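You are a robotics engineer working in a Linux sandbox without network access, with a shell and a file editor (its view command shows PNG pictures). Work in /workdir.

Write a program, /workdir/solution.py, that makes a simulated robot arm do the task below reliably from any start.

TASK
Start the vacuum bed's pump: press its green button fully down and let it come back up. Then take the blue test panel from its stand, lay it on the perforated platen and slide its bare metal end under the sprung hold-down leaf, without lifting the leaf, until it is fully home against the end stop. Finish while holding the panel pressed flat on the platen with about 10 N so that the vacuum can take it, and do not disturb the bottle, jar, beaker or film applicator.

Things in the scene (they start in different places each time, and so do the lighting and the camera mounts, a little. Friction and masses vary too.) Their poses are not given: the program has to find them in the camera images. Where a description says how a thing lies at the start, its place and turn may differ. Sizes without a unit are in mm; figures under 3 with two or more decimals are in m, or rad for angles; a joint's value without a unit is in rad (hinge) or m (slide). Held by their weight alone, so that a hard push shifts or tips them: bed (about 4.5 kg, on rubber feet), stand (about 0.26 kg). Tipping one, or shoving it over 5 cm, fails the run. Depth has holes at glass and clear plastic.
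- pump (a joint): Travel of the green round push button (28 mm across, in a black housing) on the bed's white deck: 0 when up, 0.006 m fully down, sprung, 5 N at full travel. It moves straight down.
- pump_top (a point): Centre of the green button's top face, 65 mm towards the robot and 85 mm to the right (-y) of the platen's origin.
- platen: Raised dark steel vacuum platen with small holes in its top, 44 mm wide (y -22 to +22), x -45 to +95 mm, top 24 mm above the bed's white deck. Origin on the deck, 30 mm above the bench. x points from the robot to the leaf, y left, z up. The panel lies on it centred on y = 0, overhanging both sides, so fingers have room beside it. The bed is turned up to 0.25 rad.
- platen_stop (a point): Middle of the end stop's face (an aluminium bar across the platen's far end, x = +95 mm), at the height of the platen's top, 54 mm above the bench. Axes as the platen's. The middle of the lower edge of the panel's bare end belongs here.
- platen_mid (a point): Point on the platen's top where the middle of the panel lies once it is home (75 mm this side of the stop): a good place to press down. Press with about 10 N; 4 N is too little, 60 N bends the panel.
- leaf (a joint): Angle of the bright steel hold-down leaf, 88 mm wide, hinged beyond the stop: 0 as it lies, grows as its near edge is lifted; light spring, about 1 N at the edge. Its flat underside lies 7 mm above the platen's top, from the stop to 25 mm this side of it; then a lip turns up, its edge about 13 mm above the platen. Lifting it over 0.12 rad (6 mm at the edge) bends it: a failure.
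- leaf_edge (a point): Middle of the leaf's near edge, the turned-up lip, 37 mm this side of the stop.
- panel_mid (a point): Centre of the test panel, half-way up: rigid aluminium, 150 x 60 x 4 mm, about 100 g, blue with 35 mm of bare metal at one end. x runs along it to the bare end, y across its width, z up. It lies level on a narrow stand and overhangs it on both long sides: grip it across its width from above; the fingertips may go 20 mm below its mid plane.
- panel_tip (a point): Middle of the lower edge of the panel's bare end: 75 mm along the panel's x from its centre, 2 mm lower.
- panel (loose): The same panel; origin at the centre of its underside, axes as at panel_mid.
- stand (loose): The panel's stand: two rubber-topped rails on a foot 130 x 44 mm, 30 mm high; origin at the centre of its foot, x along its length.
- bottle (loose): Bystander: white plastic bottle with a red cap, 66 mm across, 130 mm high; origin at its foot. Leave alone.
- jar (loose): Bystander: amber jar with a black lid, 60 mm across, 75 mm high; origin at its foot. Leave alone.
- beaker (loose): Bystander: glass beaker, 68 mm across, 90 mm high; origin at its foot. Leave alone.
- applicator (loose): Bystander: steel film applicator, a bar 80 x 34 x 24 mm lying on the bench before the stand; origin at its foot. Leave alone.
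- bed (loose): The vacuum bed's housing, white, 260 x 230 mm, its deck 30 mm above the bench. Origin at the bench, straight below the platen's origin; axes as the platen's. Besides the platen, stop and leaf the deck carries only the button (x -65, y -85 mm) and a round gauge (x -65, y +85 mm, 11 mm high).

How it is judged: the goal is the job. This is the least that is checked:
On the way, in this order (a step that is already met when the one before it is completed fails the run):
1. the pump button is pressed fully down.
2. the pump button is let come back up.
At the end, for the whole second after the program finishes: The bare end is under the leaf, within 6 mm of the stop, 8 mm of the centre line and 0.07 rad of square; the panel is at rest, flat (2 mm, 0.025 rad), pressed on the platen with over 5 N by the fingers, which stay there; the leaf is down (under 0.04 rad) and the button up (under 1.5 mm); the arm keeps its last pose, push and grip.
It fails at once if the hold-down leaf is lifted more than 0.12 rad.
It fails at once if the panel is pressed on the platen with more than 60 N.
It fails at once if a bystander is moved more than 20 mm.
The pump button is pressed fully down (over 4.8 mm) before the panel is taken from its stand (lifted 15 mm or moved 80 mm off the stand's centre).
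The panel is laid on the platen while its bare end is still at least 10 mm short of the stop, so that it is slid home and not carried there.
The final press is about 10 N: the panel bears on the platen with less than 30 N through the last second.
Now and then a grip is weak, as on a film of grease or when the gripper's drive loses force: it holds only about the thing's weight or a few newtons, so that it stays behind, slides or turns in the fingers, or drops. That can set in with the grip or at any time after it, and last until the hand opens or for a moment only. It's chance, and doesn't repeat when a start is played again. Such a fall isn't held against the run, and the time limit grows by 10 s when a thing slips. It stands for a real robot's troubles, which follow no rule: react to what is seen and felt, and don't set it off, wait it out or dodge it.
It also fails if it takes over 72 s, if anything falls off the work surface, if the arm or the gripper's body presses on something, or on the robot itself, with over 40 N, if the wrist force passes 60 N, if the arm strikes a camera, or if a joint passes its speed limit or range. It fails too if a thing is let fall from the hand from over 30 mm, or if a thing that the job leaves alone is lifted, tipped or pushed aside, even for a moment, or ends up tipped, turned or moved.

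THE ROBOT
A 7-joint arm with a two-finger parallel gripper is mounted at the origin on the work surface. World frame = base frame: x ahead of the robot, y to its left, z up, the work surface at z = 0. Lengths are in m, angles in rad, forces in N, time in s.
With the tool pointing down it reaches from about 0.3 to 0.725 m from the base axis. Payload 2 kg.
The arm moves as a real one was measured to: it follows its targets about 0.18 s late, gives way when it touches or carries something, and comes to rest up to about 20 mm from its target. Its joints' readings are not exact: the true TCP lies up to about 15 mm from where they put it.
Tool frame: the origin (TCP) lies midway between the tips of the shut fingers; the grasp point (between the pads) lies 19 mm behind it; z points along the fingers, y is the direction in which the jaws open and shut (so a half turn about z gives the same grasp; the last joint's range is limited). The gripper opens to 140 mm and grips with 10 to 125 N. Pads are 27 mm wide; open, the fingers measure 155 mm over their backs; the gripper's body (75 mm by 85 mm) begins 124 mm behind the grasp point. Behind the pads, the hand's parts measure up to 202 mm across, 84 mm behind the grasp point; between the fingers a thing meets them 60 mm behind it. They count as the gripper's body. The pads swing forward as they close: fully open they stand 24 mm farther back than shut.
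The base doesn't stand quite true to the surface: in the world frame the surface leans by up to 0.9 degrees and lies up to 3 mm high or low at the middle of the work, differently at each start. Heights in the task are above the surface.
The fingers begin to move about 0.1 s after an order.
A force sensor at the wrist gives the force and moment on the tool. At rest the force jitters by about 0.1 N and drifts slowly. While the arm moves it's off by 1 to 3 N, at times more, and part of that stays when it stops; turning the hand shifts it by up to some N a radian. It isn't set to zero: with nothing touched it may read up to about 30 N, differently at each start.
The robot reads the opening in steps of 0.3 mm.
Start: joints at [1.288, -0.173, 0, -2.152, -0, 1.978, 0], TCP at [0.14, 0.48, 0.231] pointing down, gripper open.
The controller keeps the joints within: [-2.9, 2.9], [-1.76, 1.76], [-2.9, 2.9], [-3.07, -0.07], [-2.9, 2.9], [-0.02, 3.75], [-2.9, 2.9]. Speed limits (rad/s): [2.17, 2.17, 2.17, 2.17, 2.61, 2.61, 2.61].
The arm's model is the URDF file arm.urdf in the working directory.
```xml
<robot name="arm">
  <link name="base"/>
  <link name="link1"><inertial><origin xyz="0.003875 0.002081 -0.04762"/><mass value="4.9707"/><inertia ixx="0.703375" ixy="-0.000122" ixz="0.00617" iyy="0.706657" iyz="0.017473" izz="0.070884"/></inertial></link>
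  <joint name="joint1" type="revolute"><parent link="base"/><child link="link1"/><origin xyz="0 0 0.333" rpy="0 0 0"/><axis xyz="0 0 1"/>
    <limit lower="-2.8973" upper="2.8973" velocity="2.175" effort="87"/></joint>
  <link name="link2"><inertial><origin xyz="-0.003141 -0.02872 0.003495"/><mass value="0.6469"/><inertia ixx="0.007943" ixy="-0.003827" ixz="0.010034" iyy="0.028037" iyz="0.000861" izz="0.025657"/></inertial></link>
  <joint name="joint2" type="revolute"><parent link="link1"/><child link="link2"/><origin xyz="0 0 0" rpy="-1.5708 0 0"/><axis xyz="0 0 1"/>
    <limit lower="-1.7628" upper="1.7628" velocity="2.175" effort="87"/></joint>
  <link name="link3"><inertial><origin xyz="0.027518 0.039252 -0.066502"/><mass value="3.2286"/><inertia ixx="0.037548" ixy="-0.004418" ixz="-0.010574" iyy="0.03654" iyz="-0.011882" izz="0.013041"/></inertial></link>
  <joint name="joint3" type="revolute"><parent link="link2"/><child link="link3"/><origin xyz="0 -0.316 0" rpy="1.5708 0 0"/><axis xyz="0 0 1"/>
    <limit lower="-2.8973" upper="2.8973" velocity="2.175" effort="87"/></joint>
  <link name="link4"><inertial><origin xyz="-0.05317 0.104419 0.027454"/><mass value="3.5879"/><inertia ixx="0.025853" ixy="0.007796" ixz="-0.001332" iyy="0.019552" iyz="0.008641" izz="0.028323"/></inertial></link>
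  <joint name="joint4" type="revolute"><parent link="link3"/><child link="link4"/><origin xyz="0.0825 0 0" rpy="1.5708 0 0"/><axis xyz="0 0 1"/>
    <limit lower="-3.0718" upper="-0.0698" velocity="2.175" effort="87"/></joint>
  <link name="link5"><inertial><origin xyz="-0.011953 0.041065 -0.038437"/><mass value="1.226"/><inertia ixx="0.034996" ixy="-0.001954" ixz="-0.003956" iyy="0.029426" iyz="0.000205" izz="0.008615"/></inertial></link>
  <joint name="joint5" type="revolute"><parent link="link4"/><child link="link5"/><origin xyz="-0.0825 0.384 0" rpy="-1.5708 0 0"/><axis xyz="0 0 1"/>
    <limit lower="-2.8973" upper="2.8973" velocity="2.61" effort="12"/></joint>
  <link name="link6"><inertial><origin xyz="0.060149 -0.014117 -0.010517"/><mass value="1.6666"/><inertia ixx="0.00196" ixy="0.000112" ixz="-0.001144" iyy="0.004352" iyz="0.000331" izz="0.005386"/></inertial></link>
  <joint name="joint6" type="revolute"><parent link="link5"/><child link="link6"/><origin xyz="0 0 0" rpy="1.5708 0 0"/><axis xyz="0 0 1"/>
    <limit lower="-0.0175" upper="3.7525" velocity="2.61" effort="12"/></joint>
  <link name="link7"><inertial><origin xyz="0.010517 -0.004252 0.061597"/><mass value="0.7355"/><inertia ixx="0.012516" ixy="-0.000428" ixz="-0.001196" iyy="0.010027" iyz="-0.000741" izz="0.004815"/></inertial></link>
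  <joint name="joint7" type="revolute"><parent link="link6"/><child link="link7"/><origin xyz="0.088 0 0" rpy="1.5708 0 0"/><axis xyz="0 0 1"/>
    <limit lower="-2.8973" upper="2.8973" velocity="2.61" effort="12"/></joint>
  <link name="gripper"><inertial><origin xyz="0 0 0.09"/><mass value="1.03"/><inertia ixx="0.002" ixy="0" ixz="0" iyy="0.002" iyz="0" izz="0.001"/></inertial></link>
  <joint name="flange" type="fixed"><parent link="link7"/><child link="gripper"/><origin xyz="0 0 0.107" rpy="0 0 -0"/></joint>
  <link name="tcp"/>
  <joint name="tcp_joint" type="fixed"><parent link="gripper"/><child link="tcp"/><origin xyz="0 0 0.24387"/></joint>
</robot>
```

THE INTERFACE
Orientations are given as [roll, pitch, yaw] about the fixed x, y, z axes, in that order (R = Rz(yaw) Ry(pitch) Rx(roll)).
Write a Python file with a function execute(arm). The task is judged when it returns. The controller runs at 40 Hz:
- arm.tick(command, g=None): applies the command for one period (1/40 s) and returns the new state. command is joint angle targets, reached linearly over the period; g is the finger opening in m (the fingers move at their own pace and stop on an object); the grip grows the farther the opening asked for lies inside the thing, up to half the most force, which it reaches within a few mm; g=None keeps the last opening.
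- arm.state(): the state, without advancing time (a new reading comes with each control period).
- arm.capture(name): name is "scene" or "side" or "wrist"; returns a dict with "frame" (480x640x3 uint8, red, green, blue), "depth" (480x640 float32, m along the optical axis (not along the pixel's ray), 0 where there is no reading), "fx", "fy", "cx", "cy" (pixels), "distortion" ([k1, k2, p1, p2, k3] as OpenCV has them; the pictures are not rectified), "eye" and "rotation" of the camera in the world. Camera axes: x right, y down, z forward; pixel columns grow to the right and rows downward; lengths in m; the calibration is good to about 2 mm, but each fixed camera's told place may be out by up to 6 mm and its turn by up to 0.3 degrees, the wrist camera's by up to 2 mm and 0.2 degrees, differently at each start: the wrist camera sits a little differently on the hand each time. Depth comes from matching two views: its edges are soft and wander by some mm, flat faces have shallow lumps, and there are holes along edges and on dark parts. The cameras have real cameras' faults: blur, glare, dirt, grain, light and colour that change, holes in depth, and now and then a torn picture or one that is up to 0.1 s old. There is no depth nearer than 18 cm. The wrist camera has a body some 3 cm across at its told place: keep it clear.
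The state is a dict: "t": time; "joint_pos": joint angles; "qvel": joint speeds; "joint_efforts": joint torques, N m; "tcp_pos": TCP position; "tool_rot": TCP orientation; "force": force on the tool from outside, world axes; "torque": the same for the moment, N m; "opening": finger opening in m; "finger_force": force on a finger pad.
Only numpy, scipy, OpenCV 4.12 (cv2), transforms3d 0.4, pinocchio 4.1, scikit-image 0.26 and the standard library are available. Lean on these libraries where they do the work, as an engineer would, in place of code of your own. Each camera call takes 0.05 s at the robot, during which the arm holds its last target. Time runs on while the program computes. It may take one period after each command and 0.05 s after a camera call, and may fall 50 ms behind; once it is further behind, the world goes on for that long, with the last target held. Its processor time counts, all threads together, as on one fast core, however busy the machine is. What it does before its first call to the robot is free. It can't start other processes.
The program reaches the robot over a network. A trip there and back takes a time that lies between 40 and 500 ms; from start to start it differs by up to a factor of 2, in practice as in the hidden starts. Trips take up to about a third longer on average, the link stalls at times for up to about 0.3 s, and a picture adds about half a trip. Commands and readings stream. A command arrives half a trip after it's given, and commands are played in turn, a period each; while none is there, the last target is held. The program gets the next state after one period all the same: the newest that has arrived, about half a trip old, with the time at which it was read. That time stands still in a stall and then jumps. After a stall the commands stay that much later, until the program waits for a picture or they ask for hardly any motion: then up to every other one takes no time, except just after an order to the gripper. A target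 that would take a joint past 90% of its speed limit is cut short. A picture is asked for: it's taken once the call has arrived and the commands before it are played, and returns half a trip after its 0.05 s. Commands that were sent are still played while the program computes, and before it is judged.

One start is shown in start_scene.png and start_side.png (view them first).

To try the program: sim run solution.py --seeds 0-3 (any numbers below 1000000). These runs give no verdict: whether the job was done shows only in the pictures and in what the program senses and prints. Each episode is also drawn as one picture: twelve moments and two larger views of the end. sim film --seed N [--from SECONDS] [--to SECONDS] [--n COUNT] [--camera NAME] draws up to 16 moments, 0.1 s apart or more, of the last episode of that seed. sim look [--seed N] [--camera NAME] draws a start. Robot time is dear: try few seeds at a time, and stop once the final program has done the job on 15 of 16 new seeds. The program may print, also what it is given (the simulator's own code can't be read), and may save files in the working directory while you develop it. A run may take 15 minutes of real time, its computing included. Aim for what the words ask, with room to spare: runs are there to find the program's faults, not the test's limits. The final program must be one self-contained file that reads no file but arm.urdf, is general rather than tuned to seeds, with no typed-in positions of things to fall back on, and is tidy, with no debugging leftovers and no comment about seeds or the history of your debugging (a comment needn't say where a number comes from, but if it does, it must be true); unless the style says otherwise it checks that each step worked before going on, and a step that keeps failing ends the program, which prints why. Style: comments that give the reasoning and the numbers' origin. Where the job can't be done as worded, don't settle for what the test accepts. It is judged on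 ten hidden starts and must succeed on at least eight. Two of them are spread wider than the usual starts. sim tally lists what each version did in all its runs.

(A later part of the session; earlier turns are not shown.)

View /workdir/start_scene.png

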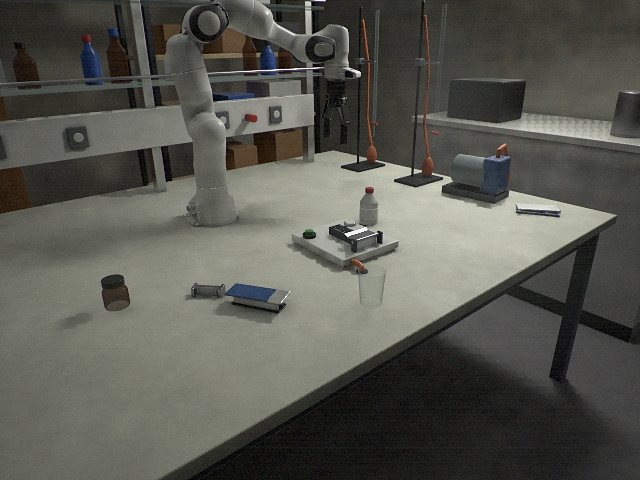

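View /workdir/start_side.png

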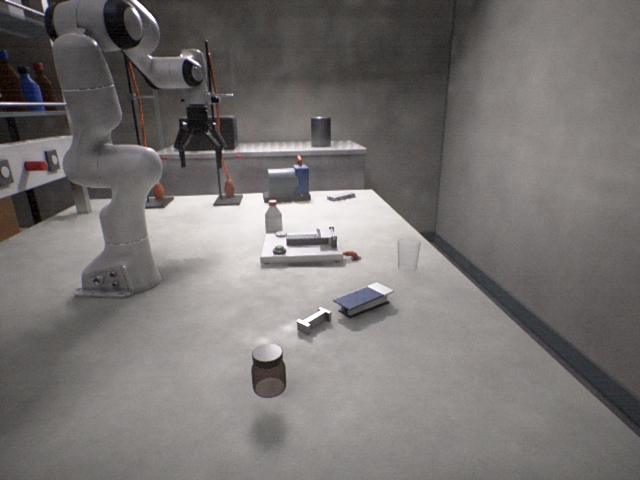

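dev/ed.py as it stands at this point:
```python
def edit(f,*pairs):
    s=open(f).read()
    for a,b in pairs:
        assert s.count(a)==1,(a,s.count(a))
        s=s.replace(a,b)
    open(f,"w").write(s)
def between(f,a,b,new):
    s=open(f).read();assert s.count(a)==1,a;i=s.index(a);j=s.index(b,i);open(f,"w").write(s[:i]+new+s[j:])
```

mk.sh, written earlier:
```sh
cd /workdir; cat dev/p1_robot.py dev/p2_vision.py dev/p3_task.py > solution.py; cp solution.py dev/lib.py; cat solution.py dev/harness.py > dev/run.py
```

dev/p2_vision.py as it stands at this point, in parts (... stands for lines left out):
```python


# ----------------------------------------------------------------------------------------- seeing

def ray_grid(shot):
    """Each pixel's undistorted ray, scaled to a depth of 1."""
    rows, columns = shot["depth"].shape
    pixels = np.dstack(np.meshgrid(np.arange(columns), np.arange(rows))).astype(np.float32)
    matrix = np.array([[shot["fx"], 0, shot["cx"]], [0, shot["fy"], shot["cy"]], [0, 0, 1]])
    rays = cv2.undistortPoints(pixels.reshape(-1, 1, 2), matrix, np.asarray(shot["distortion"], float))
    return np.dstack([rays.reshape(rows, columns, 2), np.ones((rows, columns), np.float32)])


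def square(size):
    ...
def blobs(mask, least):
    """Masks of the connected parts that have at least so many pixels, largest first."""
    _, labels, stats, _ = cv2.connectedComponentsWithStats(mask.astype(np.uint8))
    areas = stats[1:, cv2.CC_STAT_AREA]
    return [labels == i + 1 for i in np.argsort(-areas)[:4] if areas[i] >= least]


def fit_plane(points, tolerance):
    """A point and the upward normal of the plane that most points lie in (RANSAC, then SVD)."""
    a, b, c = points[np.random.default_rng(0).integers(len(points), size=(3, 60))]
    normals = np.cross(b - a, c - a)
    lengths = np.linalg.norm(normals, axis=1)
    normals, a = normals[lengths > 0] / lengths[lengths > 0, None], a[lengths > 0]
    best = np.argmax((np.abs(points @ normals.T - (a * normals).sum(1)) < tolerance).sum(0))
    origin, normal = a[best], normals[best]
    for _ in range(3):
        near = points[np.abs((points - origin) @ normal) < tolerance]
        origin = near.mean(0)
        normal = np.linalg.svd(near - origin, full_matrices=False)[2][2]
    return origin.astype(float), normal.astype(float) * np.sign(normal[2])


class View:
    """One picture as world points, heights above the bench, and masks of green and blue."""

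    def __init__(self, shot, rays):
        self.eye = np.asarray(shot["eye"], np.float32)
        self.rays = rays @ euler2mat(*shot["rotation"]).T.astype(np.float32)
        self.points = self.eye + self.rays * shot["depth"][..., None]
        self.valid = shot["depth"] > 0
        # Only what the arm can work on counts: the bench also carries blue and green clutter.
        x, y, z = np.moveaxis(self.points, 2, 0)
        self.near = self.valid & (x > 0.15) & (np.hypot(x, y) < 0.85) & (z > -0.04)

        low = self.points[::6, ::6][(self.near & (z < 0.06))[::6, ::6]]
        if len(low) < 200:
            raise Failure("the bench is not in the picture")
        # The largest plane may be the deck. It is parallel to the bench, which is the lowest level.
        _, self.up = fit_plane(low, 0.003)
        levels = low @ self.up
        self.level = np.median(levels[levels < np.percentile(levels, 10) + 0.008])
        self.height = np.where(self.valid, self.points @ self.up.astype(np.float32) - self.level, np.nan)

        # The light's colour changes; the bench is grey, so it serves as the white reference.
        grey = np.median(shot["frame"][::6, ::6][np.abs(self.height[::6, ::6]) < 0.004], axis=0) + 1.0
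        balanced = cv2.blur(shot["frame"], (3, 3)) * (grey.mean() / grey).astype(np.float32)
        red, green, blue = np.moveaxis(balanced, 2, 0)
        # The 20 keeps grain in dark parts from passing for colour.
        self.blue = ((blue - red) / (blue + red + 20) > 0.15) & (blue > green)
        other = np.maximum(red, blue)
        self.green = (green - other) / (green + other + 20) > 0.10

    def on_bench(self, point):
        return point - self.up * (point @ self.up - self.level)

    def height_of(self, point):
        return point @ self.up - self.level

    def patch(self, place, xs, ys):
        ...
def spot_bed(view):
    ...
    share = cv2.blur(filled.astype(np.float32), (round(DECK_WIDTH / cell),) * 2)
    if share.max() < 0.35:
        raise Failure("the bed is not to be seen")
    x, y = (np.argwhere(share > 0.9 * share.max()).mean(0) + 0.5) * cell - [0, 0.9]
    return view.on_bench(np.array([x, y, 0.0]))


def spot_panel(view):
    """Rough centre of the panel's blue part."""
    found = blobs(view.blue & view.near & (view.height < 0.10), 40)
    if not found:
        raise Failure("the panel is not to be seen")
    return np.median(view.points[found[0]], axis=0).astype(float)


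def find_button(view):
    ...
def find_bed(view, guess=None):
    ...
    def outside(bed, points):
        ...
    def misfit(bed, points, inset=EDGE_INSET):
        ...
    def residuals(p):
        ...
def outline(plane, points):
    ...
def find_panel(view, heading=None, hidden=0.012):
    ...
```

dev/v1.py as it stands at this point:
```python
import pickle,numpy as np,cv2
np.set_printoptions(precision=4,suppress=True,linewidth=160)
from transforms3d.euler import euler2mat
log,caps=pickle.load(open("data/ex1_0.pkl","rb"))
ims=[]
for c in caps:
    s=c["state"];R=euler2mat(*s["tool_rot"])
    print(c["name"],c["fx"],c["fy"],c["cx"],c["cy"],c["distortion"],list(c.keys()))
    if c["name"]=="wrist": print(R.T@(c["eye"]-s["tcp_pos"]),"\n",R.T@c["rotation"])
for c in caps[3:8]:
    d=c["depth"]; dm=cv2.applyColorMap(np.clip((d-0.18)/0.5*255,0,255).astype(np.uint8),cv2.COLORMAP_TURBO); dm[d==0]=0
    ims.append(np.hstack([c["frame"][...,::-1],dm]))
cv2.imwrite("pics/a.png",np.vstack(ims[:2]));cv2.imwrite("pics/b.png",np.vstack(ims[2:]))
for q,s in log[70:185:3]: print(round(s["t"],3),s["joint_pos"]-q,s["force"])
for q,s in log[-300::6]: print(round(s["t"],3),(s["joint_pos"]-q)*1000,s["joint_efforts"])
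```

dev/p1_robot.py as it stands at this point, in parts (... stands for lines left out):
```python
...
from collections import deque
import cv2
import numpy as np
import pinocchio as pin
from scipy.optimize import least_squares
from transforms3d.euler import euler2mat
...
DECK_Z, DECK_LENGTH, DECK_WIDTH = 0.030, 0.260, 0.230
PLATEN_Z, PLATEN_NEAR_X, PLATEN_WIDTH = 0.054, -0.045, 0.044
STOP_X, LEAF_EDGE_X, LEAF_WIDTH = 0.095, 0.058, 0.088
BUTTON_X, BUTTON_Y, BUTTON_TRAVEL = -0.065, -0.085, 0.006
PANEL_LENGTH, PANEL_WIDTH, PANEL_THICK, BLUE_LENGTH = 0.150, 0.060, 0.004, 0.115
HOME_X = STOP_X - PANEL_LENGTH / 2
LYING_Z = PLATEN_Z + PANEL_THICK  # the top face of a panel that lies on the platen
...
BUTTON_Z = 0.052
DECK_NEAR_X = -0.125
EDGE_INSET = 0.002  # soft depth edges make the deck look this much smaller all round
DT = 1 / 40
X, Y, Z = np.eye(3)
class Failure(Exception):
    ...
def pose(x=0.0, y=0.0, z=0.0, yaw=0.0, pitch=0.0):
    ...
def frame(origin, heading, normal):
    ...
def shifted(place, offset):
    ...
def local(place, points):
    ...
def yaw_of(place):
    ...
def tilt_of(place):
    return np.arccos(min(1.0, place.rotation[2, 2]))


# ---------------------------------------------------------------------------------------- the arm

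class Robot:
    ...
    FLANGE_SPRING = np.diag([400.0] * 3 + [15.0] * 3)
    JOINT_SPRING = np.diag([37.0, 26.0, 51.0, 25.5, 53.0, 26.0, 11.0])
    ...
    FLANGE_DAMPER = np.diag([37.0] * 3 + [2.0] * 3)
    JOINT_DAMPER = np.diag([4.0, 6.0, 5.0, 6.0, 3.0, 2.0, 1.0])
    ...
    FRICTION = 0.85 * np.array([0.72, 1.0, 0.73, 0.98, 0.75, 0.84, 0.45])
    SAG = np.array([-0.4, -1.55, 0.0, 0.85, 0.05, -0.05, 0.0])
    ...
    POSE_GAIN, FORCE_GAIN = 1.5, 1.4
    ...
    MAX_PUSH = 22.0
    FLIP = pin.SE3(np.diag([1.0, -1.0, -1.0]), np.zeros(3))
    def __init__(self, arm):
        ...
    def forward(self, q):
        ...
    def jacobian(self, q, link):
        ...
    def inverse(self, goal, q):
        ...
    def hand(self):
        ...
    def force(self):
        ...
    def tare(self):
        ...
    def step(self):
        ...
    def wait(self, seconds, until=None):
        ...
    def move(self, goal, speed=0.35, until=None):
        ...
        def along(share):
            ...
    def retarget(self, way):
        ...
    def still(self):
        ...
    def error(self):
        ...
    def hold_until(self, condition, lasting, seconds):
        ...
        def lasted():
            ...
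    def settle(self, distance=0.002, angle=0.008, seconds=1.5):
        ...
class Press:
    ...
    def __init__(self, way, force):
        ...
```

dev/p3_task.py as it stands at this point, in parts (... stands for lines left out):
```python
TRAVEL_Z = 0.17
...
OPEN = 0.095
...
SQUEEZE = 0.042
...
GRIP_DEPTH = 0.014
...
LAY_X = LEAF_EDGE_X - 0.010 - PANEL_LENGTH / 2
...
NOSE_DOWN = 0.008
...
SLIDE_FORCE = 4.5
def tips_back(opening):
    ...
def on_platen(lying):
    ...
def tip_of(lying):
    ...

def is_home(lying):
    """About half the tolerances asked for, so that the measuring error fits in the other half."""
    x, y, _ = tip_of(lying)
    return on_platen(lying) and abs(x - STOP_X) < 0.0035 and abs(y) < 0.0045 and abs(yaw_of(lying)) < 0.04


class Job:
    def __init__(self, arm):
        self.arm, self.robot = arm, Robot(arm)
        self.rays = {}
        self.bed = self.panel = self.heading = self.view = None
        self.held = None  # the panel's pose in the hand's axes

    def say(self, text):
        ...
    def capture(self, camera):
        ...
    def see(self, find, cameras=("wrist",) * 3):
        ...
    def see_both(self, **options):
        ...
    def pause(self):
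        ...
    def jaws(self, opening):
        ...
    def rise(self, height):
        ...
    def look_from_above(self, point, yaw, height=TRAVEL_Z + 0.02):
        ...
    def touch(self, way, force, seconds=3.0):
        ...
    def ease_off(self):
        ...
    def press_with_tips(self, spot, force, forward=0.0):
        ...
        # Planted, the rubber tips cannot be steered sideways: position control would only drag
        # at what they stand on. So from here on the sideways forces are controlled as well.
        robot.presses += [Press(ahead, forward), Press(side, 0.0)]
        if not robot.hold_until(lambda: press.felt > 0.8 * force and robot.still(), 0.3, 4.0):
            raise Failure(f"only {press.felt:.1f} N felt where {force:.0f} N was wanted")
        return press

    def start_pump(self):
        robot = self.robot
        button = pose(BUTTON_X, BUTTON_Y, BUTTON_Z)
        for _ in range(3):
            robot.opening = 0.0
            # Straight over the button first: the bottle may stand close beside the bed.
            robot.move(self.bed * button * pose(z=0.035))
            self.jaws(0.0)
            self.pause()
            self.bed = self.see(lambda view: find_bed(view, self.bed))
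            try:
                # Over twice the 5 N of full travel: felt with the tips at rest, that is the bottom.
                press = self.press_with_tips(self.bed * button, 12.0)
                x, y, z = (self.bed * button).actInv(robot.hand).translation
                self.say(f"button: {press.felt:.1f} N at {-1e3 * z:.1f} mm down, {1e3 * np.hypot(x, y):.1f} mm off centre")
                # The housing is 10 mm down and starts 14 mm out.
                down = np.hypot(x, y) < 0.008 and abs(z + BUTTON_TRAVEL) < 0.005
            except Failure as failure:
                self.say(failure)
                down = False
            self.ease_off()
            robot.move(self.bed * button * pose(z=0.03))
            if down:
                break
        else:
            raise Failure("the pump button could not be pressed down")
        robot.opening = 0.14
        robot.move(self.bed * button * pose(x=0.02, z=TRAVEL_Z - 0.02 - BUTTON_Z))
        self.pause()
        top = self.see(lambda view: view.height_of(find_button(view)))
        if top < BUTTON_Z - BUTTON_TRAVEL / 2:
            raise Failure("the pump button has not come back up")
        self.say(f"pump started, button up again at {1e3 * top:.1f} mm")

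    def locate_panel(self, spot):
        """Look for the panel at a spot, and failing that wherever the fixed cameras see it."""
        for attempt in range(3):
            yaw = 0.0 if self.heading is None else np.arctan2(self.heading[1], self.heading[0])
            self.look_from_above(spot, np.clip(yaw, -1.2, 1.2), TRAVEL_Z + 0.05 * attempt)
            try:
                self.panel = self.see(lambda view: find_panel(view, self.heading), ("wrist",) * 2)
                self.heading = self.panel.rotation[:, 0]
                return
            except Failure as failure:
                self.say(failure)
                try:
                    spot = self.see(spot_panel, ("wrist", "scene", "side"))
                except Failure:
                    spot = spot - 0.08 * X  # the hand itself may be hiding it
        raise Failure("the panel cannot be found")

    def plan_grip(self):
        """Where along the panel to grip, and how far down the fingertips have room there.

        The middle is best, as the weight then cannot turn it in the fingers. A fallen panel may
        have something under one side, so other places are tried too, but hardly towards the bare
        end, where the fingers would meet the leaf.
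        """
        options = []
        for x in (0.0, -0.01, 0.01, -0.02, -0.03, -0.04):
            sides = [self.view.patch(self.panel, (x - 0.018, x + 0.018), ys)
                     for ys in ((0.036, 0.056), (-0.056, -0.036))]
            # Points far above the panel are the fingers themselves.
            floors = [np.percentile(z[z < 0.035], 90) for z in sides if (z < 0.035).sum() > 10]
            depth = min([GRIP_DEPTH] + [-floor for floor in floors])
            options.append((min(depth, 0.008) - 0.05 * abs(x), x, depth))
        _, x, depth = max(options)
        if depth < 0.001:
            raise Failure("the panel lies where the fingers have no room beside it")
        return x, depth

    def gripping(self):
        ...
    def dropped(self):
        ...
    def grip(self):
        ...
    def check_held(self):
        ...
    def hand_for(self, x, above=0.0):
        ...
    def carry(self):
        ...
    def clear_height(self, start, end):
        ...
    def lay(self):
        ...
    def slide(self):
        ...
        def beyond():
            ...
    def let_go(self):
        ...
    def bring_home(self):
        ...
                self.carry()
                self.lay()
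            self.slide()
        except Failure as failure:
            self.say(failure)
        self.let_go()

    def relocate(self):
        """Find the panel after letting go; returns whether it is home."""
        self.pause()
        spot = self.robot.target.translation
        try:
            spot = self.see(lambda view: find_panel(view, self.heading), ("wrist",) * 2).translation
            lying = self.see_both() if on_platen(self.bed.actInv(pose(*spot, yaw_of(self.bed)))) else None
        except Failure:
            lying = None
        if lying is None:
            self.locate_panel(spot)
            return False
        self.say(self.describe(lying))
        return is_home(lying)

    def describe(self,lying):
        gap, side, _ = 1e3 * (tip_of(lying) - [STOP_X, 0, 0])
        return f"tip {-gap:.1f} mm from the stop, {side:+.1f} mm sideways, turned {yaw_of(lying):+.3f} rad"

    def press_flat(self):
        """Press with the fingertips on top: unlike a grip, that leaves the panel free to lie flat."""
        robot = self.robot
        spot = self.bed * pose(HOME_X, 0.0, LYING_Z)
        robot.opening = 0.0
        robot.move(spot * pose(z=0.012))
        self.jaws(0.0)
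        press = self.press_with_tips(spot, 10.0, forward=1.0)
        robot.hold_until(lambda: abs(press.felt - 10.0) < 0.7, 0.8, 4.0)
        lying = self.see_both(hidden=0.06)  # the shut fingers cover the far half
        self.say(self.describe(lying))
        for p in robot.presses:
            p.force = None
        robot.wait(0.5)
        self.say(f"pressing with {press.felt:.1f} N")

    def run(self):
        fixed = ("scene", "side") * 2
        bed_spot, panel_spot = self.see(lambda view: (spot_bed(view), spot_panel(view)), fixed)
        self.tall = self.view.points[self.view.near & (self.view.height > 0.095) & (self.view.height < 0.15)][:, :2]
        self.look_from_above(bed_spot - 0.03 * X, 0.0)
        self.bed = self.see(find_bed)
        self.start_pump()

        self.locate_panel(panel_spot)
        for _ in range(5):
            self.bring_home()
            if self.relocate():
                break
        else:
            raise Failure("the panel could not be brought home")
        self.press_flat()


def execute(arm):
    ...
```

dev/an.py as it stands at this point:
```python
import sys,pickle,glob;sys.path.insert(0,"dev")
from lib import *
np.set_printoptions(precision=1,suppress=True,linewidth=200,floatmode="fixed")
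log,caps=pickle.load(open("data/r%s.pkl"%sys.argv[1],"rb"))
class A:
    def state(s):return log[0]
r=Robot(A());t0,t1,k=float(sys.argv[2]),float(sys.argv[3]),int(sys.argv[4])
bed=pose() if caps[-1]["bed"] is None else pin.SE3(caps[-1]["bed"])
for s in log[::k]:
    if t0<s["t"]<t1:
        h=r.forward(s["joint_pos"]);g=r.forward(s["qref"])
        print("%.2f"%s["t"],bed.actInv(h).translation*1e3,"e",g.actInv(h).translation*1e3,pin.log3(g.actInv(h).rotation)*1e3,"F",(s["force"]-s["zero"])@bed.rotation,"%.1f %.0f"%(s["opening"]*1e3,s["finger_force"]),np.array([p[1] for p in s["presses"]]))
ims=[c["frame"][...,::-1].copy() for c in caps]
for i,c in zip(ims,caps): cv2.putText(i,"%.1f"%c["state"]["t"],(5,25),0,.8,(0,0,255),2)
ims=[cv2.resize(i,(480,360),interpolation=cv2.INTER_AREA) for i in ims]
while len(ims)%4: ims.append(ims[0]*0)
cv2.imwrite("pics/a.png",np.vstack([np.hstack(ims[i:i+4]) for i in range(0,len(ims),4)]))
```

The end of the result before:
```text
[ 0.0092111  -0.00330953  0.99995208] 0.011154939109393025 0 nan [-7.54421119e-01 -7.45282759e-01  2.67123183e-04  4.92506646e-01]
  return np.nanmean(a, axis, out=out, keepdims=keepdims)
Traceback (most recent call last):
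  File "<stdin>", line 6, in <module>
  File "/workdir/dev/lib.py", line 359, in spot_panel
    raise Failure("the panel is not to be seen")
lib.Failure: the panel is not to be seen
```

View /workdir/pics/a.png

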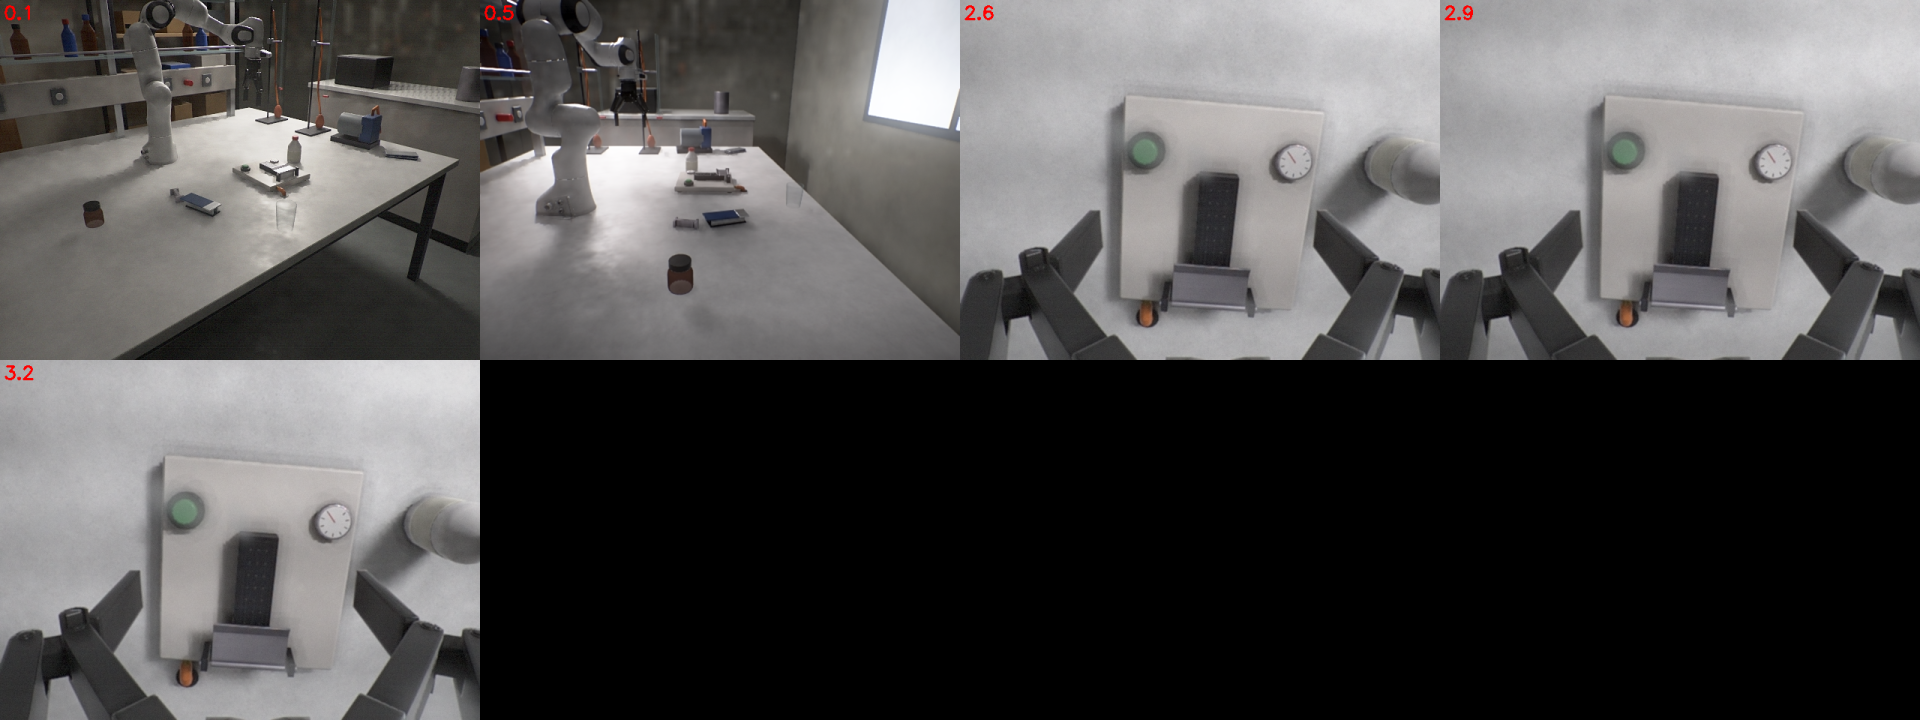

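```bash
cd /workdir; export OPENBLAS_NUM_THREADS=1; python3 - <<'E'
import sys;sys.path.insert(0,"dev")
from ed import *
f="dev/p2_vision.py"
between(f,"        red, green, blue = np.moveaxis","    def on_bench",'''        red, green, blue = np.moveaxis(balanced, 2, 0)
        # The 20 keeps grain in dark parts from passing for colour.
        self.blueness = (blue - red) / (blue + red + 20) * (blue > green)

''')
edit(f,("and masks of green and blue","and how blue each pixel is"))
E
sh dev/mk.sh; python3 - <<'E'
import sys,pickle,glob;sys.path.insert(0,"dev")
from lib import *
rows=[]
for f in sorted(glob.glob("data/r*.pkl")):
    log,caps=pickle.load(open(f,"rb"));ims=[]
    w=[c for c in caps if c["name"]=="wrist"]
    for c in [caps[0]]+[w[min(i,len(w)-1)] for i in (3,-4 if len(w)>4 else 0,-2)]:
        v=View(c,ray_grid(c));b=v.blueness
        ims.append(cv2.resize(cv2.applyColorMap(np.clip(b/.4*255,0,255).astype(np.uint8),cv2.COLORMAP_TURBO),(400,300)))
    rows.append(np.hstack(ims));print(f)
cv2.imwrite("pics/a.png",np.vstack(rows))
E
```

View /workdir/pics/a.png

```text
data/r171318.pkl
data/r173875.pkl
data/r19516.pkl
data/r25035.pkl
data/r4330.pkl
data/r66779.pkl
```

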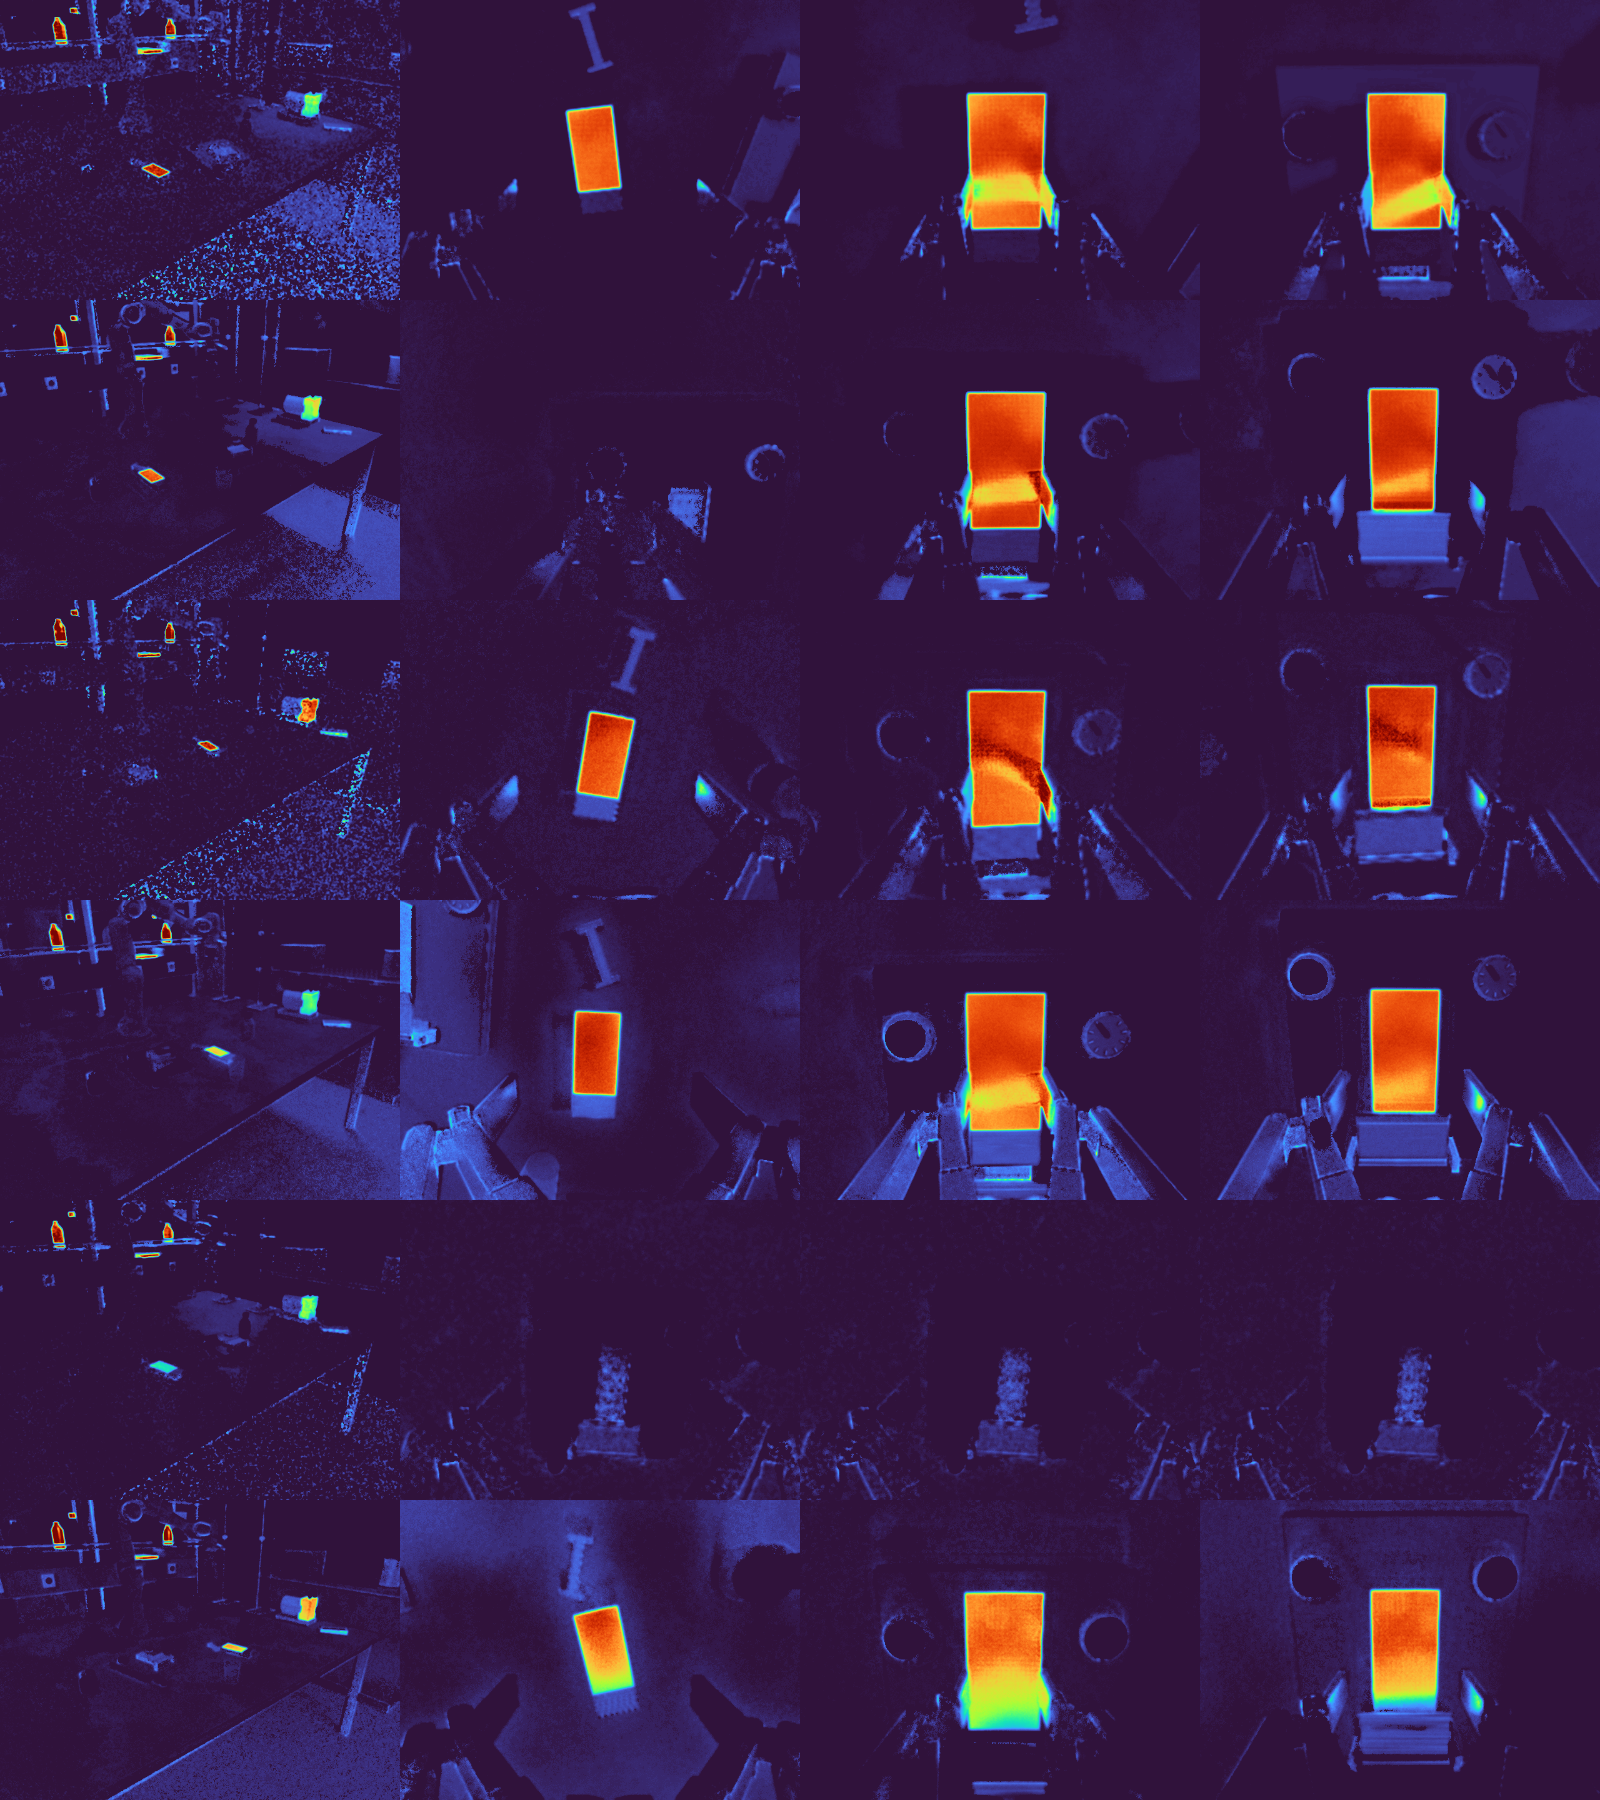

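```bash
cd /workdir; export OPENBLAS_NUM_THREADS=1; python3 - <<'E'
import sys;sys.path.insert(0,"dev")
from ed import *
f="dev/p2_vision.py"
s=open(f).read();i=s.index("def spot_panel")
open(f,"w").write(s[:i]+'''def blue_blobs(view, least):
    """Blue patches within reach, the bluest first."""
    blue = cv2.morphologyEx((view.blueness > PALE_BLUE).astype(np.uint8), cv2.MORPH_OPEN, square(3))
    found = blobs((blue > 0) & (view.near | ~view.valid), least)
    found = [blob for blob in found if (blob & view.near).sum() >= least]
    return sorted(found, key=lambda blob: -(view.blueness[blob & view.near] - PALE_BLUE).sum())


def spot_panel(view):
    """Rough centre of the panel's blue part, when it is not in the hand."""
    for blob in blue_blobs(view, 40):
        centre = np.median(view.points[blob & view.near], axis=0).astype(float)
        if view.height_of(centre) < 0.10:
            return centre
    raise Failure("the panel is not to be seen")


def outline(plane, points):
    """Centre pose, size in x and size in y of the least rectangle round points that lie in a plane."""
    centre, size, degrees = cv2.minAreaRect(local(plane, points)[:, :2].astype(np.float32))
    quarters = round(degrees / 90)  # of its four headings, keep the one nearest the plane's own
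    size_x, size_y = size[::-1] if quarters % 2 else size
    return plane * pose(*centre, yaw=np.radians(degrees - 90 * quarters)), size_x, size_y


def find_bed(view, guess=None):
    """The bed's pose, from the edges at which its deck drops to the bench.

    Depth alone is used: white on grey has little contrast, and a smudge can hide the button's
    green. The near edge and the sides stay in sight even with the panel in the hand.
    """
    deck = (view.near & (np.abs(view.height - DECK_Z) < 0.005)).astype(np.uint8)
    deck = cv2.morphologyEx(cv2.morphologyEx(deck, cv2.MORPH_CLOSE, square(3)), cv2.MORPH_OPEN, square(7))
    drop = cv2.dilate((view.height < DECK_Z - 0.009).astype(np.uint8), square(9))
    edge = view.points[(deck > cv2.erode(deck, square(3))) & (drop > 0) & view.valid][::2]

    if guess is None:
        found = blobs(deck, 10000)
        if not found:
            raise Failure("the bed's deck is not to be seen")
        points = view.points[found[0] & view.valid]
        middle, length, _ = outline(frame(points[0], X, view.up), points)
        guess = middle * pose(-length / 2 - DECK_NEAR_X)
    bed = frame(view.on_bench(guess.translation), guess.rotation[:, 0], view.up)

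    def outside(bed):
        """How far each edge point lies outside the deck's near edge, and outside its sides."""
        x, y, _ = local(bed, edge).T
        return np.array([DECK_NEAR_X - x, np.abs(y) - DECK_WIDTH / 2])

    def residuals(p):
        # p[3] is the inset; the last term holds it near its usual size if one side is out of sight.
        return np.r_[outside(bed * pose(p[0], p[1], yaw=p[2])).max(0) + p[3], 3 * (p[3] - EDGE_INSET)]

    # The far edge is left out: the leaf's hinge and the hose break it up.
    edge = edge[local(bed, edge)[:, 0] < DECK_NEAR_X + DECK_LENGTH - 0.03]
    for gate in (0.025, 0.006):
        edge = edge[np.abs(outside(bed).max(0) + EDGE_INSET) < gate]
        if np.bincount(outside(bed).argmax(0), minlength=2).min() < 25:
            raise Failure("too little of the bed's edge is to be seen")
        fit = least_squares(residuals, [0, 0, 0, EDGE_INSET], loss="soft_l1", f_scale=0.001, x_scale=[1, 1, 10, 1])
        bed = bed * pose(fit.x[0], fit.x[1], yaw=fit.x[2])
    if np.median(np.abs(fit.fun)) > 0.0015:
        raise Failure("the bed's edges do not fit its shape")
    return bed


def find_bed_with_button_up(view, guess=None):
    """As find_bed, and check that the button stands at its full height where the fit puts it."""
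    bed = find_bed(view, guess)
    top = view.patch(bed * BUTTON, (-0.007, 0.007), (-0.007, 0.007))
    if len(top) < 10 or abs(np.median(top)) > BUTTON_TRAVEL / 2:
        raise Failure("the button is not seen standing up")
    return bed


def find_panel(view, heading=None, hidden=0.012):
    """Pose of the centre of the panel's top face, wherever it lies and also in the hand.

    `heading` is roughly the way the bare end points, if that is known. Up to `hidden` of the blue
    part's length may be covered at that end.
    """
    for blob in blue_blobs(view, 1000):
        inner = (cv2.erode(blob.astype(np.uint8), square(9)) > 0) & view.near
        if inner.sum() < 400:
            continue
        origin, normal = fit_plane(view.points[inner][::4], 0.002)
        off = np.where(view.valid, np.abs((view.points - origin) @ normal), np.inf)
        # Colour has the sharper edges, but the pads mirror the blue, and a smudge on the lens
        # bleaches it. So clear blue counts unless it is off the plane, faint blue only if well on it.
        clear = (view.blueness > CLEAR_BLUE) & (off < 0.005)
        faint = (view.blueness > FAINT_BLUE) & (off < 0.002)
        face = cv2.morphologyEx((clear | faint).astype(np.uint8), cv2.MORPH_CLOSE, square(5))
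        face = cv2.morphologyEx(face, cv2.MORPH_OPEN, square(7))
        face = max(blobs(face, 1000), key=lambda part: (part & inner).sum(), default=None)
        if face is None:
            continue
        rays = view.rays[face]
        points = view.eye + rays * (((origin - view.eye) @ normal) / (rays @ normal))[:, None]
        way, length, width = outline(frame(origin, X, normal), points)
        if width > length:
            way, length = way * pose(yaw=np.pi / 2), width
        # The bare metal and the leaf may pass for faint blue, so only too short is wrong.
        if length < BLUE_LENGTH - hidden:
            continue

        if heading is None:  # the middle of the whole plate lies to the bare side of the blue's
            x, y, _ = local(way, view.points[off < 0.002]).T
            plate = x[(np.abs(x) < 0.1) & (np.abs(y) < PANEL_WIDTH / 2)]
            backwards = plate.mean() < np.average(local(way, points)[:, 0], weights=view.blueness[face])
        else:
            backwards = way.rotation[:, 0] @ heading < 0
        if backwards:
            way = way * pose(yaw=np.pi)
        # Measure on the 95 mm at the blue end, which neither the leaf nor its mirror image reaches.
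        middle, length, width = outline(way, points[local(way, points)[:, 0] < 0.095 - length / 2])
        if abs(width - PANEL_WIDTH) < 0.006:
            return middle * pose((PANEL_LENGTH - length) / 2)
    raise Failure("no blue face of the panel's size is to be seen")
''')
edit(f,("def ray_grid(shot):",'''# The paint's blueness (see View) measures about 0.33, and 0.1 behind a smudge; steel reaches 0.06.
CLEAR_BLUE, PALE_BLUE, FAINT_BLUE = 0.15, 0.08, 0.04


def ray_grid(shot):'''),
("np.argsort(-areas)[:4]","np.argsort(-areas)[:6]"))
f="dev/p1_robot.py"
edit(f,('''    return np.arccos(min(1.0, place.rotation[2, 2]))
''','''    return np.arccos(min(1.0, place.rotation[2, 2]))


BUTTON = pose(BUTTON_X, BUTTON_Y, BUTTON_Z)
'''))
f="dev/p3_task.py"
between(f,"    def start_pump","    def locate_panel",'''    def push_button(self):
        """One try at pressing the button to the bottom and lifting off; returns whether it got there."""
        robot = self.robot
        robot.opening = 0.0
        robot.move(self.bed * BUTTON * pose(z=0.035))
        self.jaws(0.0)
        self.pause()
        self.bed = self.see(lambda view: find_bed(view, self.bed))
        try:
            # Over twice the 5 N of full travel: felt with the tips at rest, that is the bottom.
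            press = self.press_with_tips(self.bed * BUTTON, 12.0)
            x, y, z = (self.bed * BUTTON).actInv(robot.hand).translation
            self.say(f"button: {press.felt:.1f} N, {-1e3 * z:.1f} mm down, {1e3 * np.hypot(x, y):.1f} mm off centre")
            # The height is only good to the camera's mounting error, but it shows a plain miss.
            down = np.hypot(x, y) < 0.008 and abs(z + BUTTON_TRAVEL) < 0.006
        except Failure as failure:
            self.say(failure)
            down = False
        self.ease_off()
        robot.move(self.bed * BUTTON * pose(z=0.03))
        return down

    def start_pump(self):
        if not any(self.push_button() for _ in range(3)):
            raise Failure("the pump button could not be pressed down")
        self.robot.opening = OPEN
        self.rise(TRAVEL_Z - 0.02)
        self.pause()
        self.bed = self.see(lambda view: find_bed_with_button_up(view, self.bed))
        self.say("pump started, button up again")

''')
between(f,"    def relocate","    def press_flat",'''    def relocate(self):
        """Find the panel after letting go of it; returns whether it is home."""
        self.pause()
        spot = self.robot.target.translation
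        try:
            lying = self.see_both()
            if on_platen(lying) and np.linalg.norm(self.panel.translation - spot) < 0.07:
                self.say(describe(lying))
                return is_home(lying)
            spot = self.panel.translation
        except Failure as failure:
            self.say(failure)
        self.locate_panel(spot)
        return False

''')
edit(f,("self.describe(lying)","describe(lying)"),
("class Job:",'''def describe(lying):
    gap, side, _ = 1e3 * (tip_of(lying) - [STOP_X, 0, 0])
    return f"tip {-gap:.1f} mm from the stop, {side:+.1f} mm sideways, turned {yaw_of(lying):+.3f} rad"


class Job:'''),
("bed_spot, panel_spot = self.see(lambda view: (spot_bed(view), spot_panel(view)), fixed)","panel_spot = self.see(spot_panel, fixed)\n        bed_spot = self.see(spot_bed, fixed)"),
("self.bed = self.see(find_bed)","self.bed = self.see(find_bed_with_button_up)"),
("for x in (0.0, -0.01, 0.01, -0.02, -0.03, -0.04):","for x in np.arange(-0.06, 0.061, 0.01):"),
)
E
sh dev/mk.sh; cat > dev/t4.py <<'E'
import sys,pickle,glob;sys.path.insert(0,"dev")
from lib import *
np.set_printoptions(precision=1,suppress=True,linewidth=200)
for f in sorted(glob.glob("data/r*.pkl")) if len(sys.argv)<2 else ["data/r%s.pkl"%t for t in sys.argv[1:]]:
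    log,caps=pickle.load(open(f,"rb"));print(f);rays={}
    for c in caps:
        if c["name"] not in rays: rays[c["name"]]=ray_grid(c)
        v=View(c,rays[c["name"]]);o="  %s %.1f "%(c["name"],c["state"]["t"])
        def T(fn):
            try: return fn()
            except Failure as e: return None
        if c["name"]!="wrist": print(o,T(lambda:spot_bed(v)*100),T(lambda:spot_panel(v)*100));continue
        g=None if c["bed"] is None else pin.SE3(c["bed"]);b=T(lambda:find_bed(v,g));p=T(lambda:find_panel(v,c["heading"],0.06 if c is caps[-1] else .012));p2=T(lambda:find_panel(v))
        if b: o+=" bed %s %.3f btn %s"%(b.translation*1e3,yaw_of(b),T(lambda:find_bed_with_button_up(v,g)) is not None)
        if p: o+=" panel %s %.3f tilt %.3f dir %s"%((b.actInv(p) if b else p).translation*1e3,yaw_of(b.actInv(p) if b else p),np.arccos(min(1,p.rotation[:,2]@v.up)),p2 and p2.rotation[:,0]@p.rotation[:,0]>0)
        print(o)
E
python3 dev/t4.py
```

```text
data/r171318.pkl
  scene 0.1  [56.9 11.5  1.2] [ 54.9 -20.4   4.2]
  wrist 2.3  bed [577.9 111.1  10.8] -0.256 btn True
  wrist 3.6  bed [575.4 112.8  10.7] -0.253 btn True panel [  79.2 -311.    33.9] 0.337 tilt 0.004 dir True
  wrist 9.0  bed [577.1 110.8  10.3] -0.253 btn True
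  wrist 10.6  panel [ 573.5 -217.9   41.8] 0.114 tilt 0.001 dir True
  wrist 11.7  panel [ 572.8 -214.4   41.1] 0.126 tilt 0.002 dir True
  wrist 14.8  panel [ 573.  -214.2   46.7] 0.131 tilt 0.022 dir True
  wrist 17.6  bed [575.3 114.4  10.3] -0.252 btn True panel [-25.   -2.4  79.8] 0.007 tilt 0.027 dir True
  wrist 20.1  bed [574.8 114.4  10.2] -0.254 btn True panel [-26.    0.3  58.6] 0.005 tilt 0.019 dir True
  wrist 24.6  bed [575.6 113.2   9.4] -0.253 btn True panel [17.5  0.2 58.2] -0.004 tilt 0.001 dir True
data/r173875.pkl
  scene 0.2  [56.4 20.9  0.9] [ 54.6 -22.3   4.2]
  wrist 2.4  bed [570.9 210.1   8.3] -0.224 btn True
  wrist 3.8  bed [567.9 212.    8.5] -0.223 btn True
  wrist 12.8  bed [567.8 212.2   8.6] -0.220 btn True
  wrist 13.3  bed [567.6 212.2   8.6] -0.220 btn True
  wrist 18.3  bed [570.3 210.    8.2] -0.221 btn True
  wrist 20.0  panel [ 573.8 -236.8   42.9] -0.007 tilt 0.003 dir True
  wrist 21.2  panel [ 573.  -234.1   42.2] -0.011 tilt 0.001 dir True
  wrist 24.4  panel [ 572.3 -234.7   50.8] -0.026 tilt 0.028 dir True
  wrist 27.4  bed [569.1 212.2   8. ] -0.220 btn True panel [-27.4  -3.3 121.7] 0.009 tilt 0.031 dir True
  wrist 30.4  bed [567.3 213.4   7.6] -0.219 btn True panel [-26.2  -0.7  58.7] 0.017 tilt 0.027 dir True
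  wrist 35.9  bed [568.3 211.9   6.6] -0.223 btn True panel [20.6  0.1 58.2] 0.002 tilt 0.002 dir True
  wrist 36.1  bed [568.4 212.1   6.6] -0.220 btn True panel [21.  -0.1 58.1] 0.003 tilt 0.001 dir True
  wrist 39.9  bed [567.7 212.3   6.5] -0.220 btn True panel [20.7 -0.3 58.1] 0.002 tilt 0.001 dir None
data/r19516.pkl
  scene 0.1  [ 48.4 -27.   -0.5] [47.1 15.4  3.3]
  wrist 5.0  bed [ 481.5 -281.8    0.6] -0.123 btn True
  wrist 6.5  bed [ 479.1 -280.2   -1.4] -0.122 btn True
  wrist 11.4  bed [ 480.  -282.2   -1.5] -0.122 btn True
  wrist 13.7  panel [505.  151.2  40.1] -0.176 tilt 0.001 dir True
  wrist 14.9  panel [504.1 153.   39.2] -0.174 tilt 0.002 dir True
  wrist 17.2  panel [501.1 152.9  50. ] -0.165 tilt 0.018 dir True
  wrist 20.1  bed [ 481.1 -279.1    0.3] -0.118 btn True panel [-27.6  -1.5 121.2] -0.008 tilt 0.095 dir True
  wrist 22.6  bed [ 479.6 -278.3   -0.6] -0.119 btn True panel [-27.2  -0.1  58.3] -0.001 tilt 0.002 dir True
  wrist 27.3  bed [ 479.8 -279.4   -0.9] -0.124 btn True panel [20.4  0.6 58.2] 0.002 tilt 0.001 dir True
  wrist 27.4  bed [ 480.  -279.2   -0.9] -0.124 btn True panel [21.   0.4 58.2] 0.001 tilt 0.000 dir True
  wrist 32.3  bed [ 480.9 -277.4   -0.6] -0.119 btn True panel [20.7  0.1 58.3] -0.003 tilt 0.001 dir None
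data/r25035.pkl
  scene 0.1  [ 44.5 -14.6   0.3] [57.6 10.6  3.8]
  wrist 4.2  bed [ 443.  -161.1    3.2] -0.148 btn True
  wrist 5.6  bed [ 440.3 -159.9    2.3] -0.148 btn True
  wrist 10.4  bed [ 441.  -161.7    1.9] -0.147 btn True
  wrist 12.8  panel [606.2  97.   42.1] -0.034 tilt 0.001 dir True
  wrist 14.0  panel [604.4  98.7  41.7] -0.040 tilt 0.001 dir True
  wrist 16.5  panel [605.1  98.8  55. ] -0.037 tilt 0.027 dir True
  wrist 19.0  bed [ 442.1 -158.9    3.4] -0.148 btn True panel [-29.1  -2.5 127.1] -0.001 tilt 0.034 dir True
  wrist 21.5  bed [ 441.5 -156.8    3.3] -0.142 btn True panel [-26.4  -2.   59.1] -0.012 tilt 0.025 dir True
  wrist 26.5  bed [ 441.5 -157.7    2.4] -0.145 btn True panel [20.9  1.2 58.4] 0.002 tilt 0.000 dir True
  wrist 26.6  bed [ 441.5 -157.9    2.4] -0.147 btn True panel [21.1  1.4 58.5] 0.004 tilt 0.001 dir True
  wrist 30.4  bed [ 441.  -157.2    2.3] -0.146 btn True panel [21.3  1.  58.5] -0.000 tilt 0.001 dir None
data/r4330.pkl
  scene 0.1  [50.7 24.5  0.7] [ 53.5 -15.6   4. ]
  side 0.5  [48.8 24.6  0.4] [ 52.8 -15.2   3.7]
  wrist 2.6  bed [504.  257.6  12.7] -0.077 btn True
  wrist 2.9  bed [503.9 257.4  12.7] -0.076 btn True
  wrist 3.2  bed [504.  257.3  12.7] -0.077 btn True
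data/r66779.pkl
  scene 0.1  [ 43.4 -17.3  -0.1] [58.6 23.1  3.1]
  wrist 4.5  bed [ 430.  -188.5    8.6] 0.209 btn True
  wrist 6.0  bed [ 427.9 -187.7    6. ] 0.213 btn True
  wrist 10.8  bed [ 428.7 -189.5    6.2] 0.210 btn True
  wrist 13.7  panel [613.5 234.9  40.4] 0.231 tilt 0.001 dir True
  wrist 15.0  panel [611.5 236.7  39.7] 0.229 tilt 0.001 dir True
  wrist 17.5  panel [611.  235.6  53.3] 0.228 tilt 0.005 dir True
  wrist 21.1  bed [ 429.6 -186.1    8.1] 0.214 btn True panel [-29.5  -1.7 119.3] -0.003 tilt 0.013 dir True
  wrist 24.0  bed [ 429.5 -184.     7.7] 0.216 btn True panel [-28.3  -1.9  58.2] -0.001 tilt 0.001 dir True
  wrist 29.1  bed [ 430.2 -184.5    7.4] 0.216 btn True panel [20.7 -0.4 58.2] -0.007 tilt 0.001 dir True
  wrist 29.3  bed [ 430.2 -184.6    7.4] 0.215 btn True panel [20.5 -0.  58.2] -0.004 tilt 0.000 dir True
  wrist 33.3  bed [ 429.9 -184.1    7.2] 0.215 btn True panel [20.4  0.  58.1] 0.001 tilt 0.001 dir None
```

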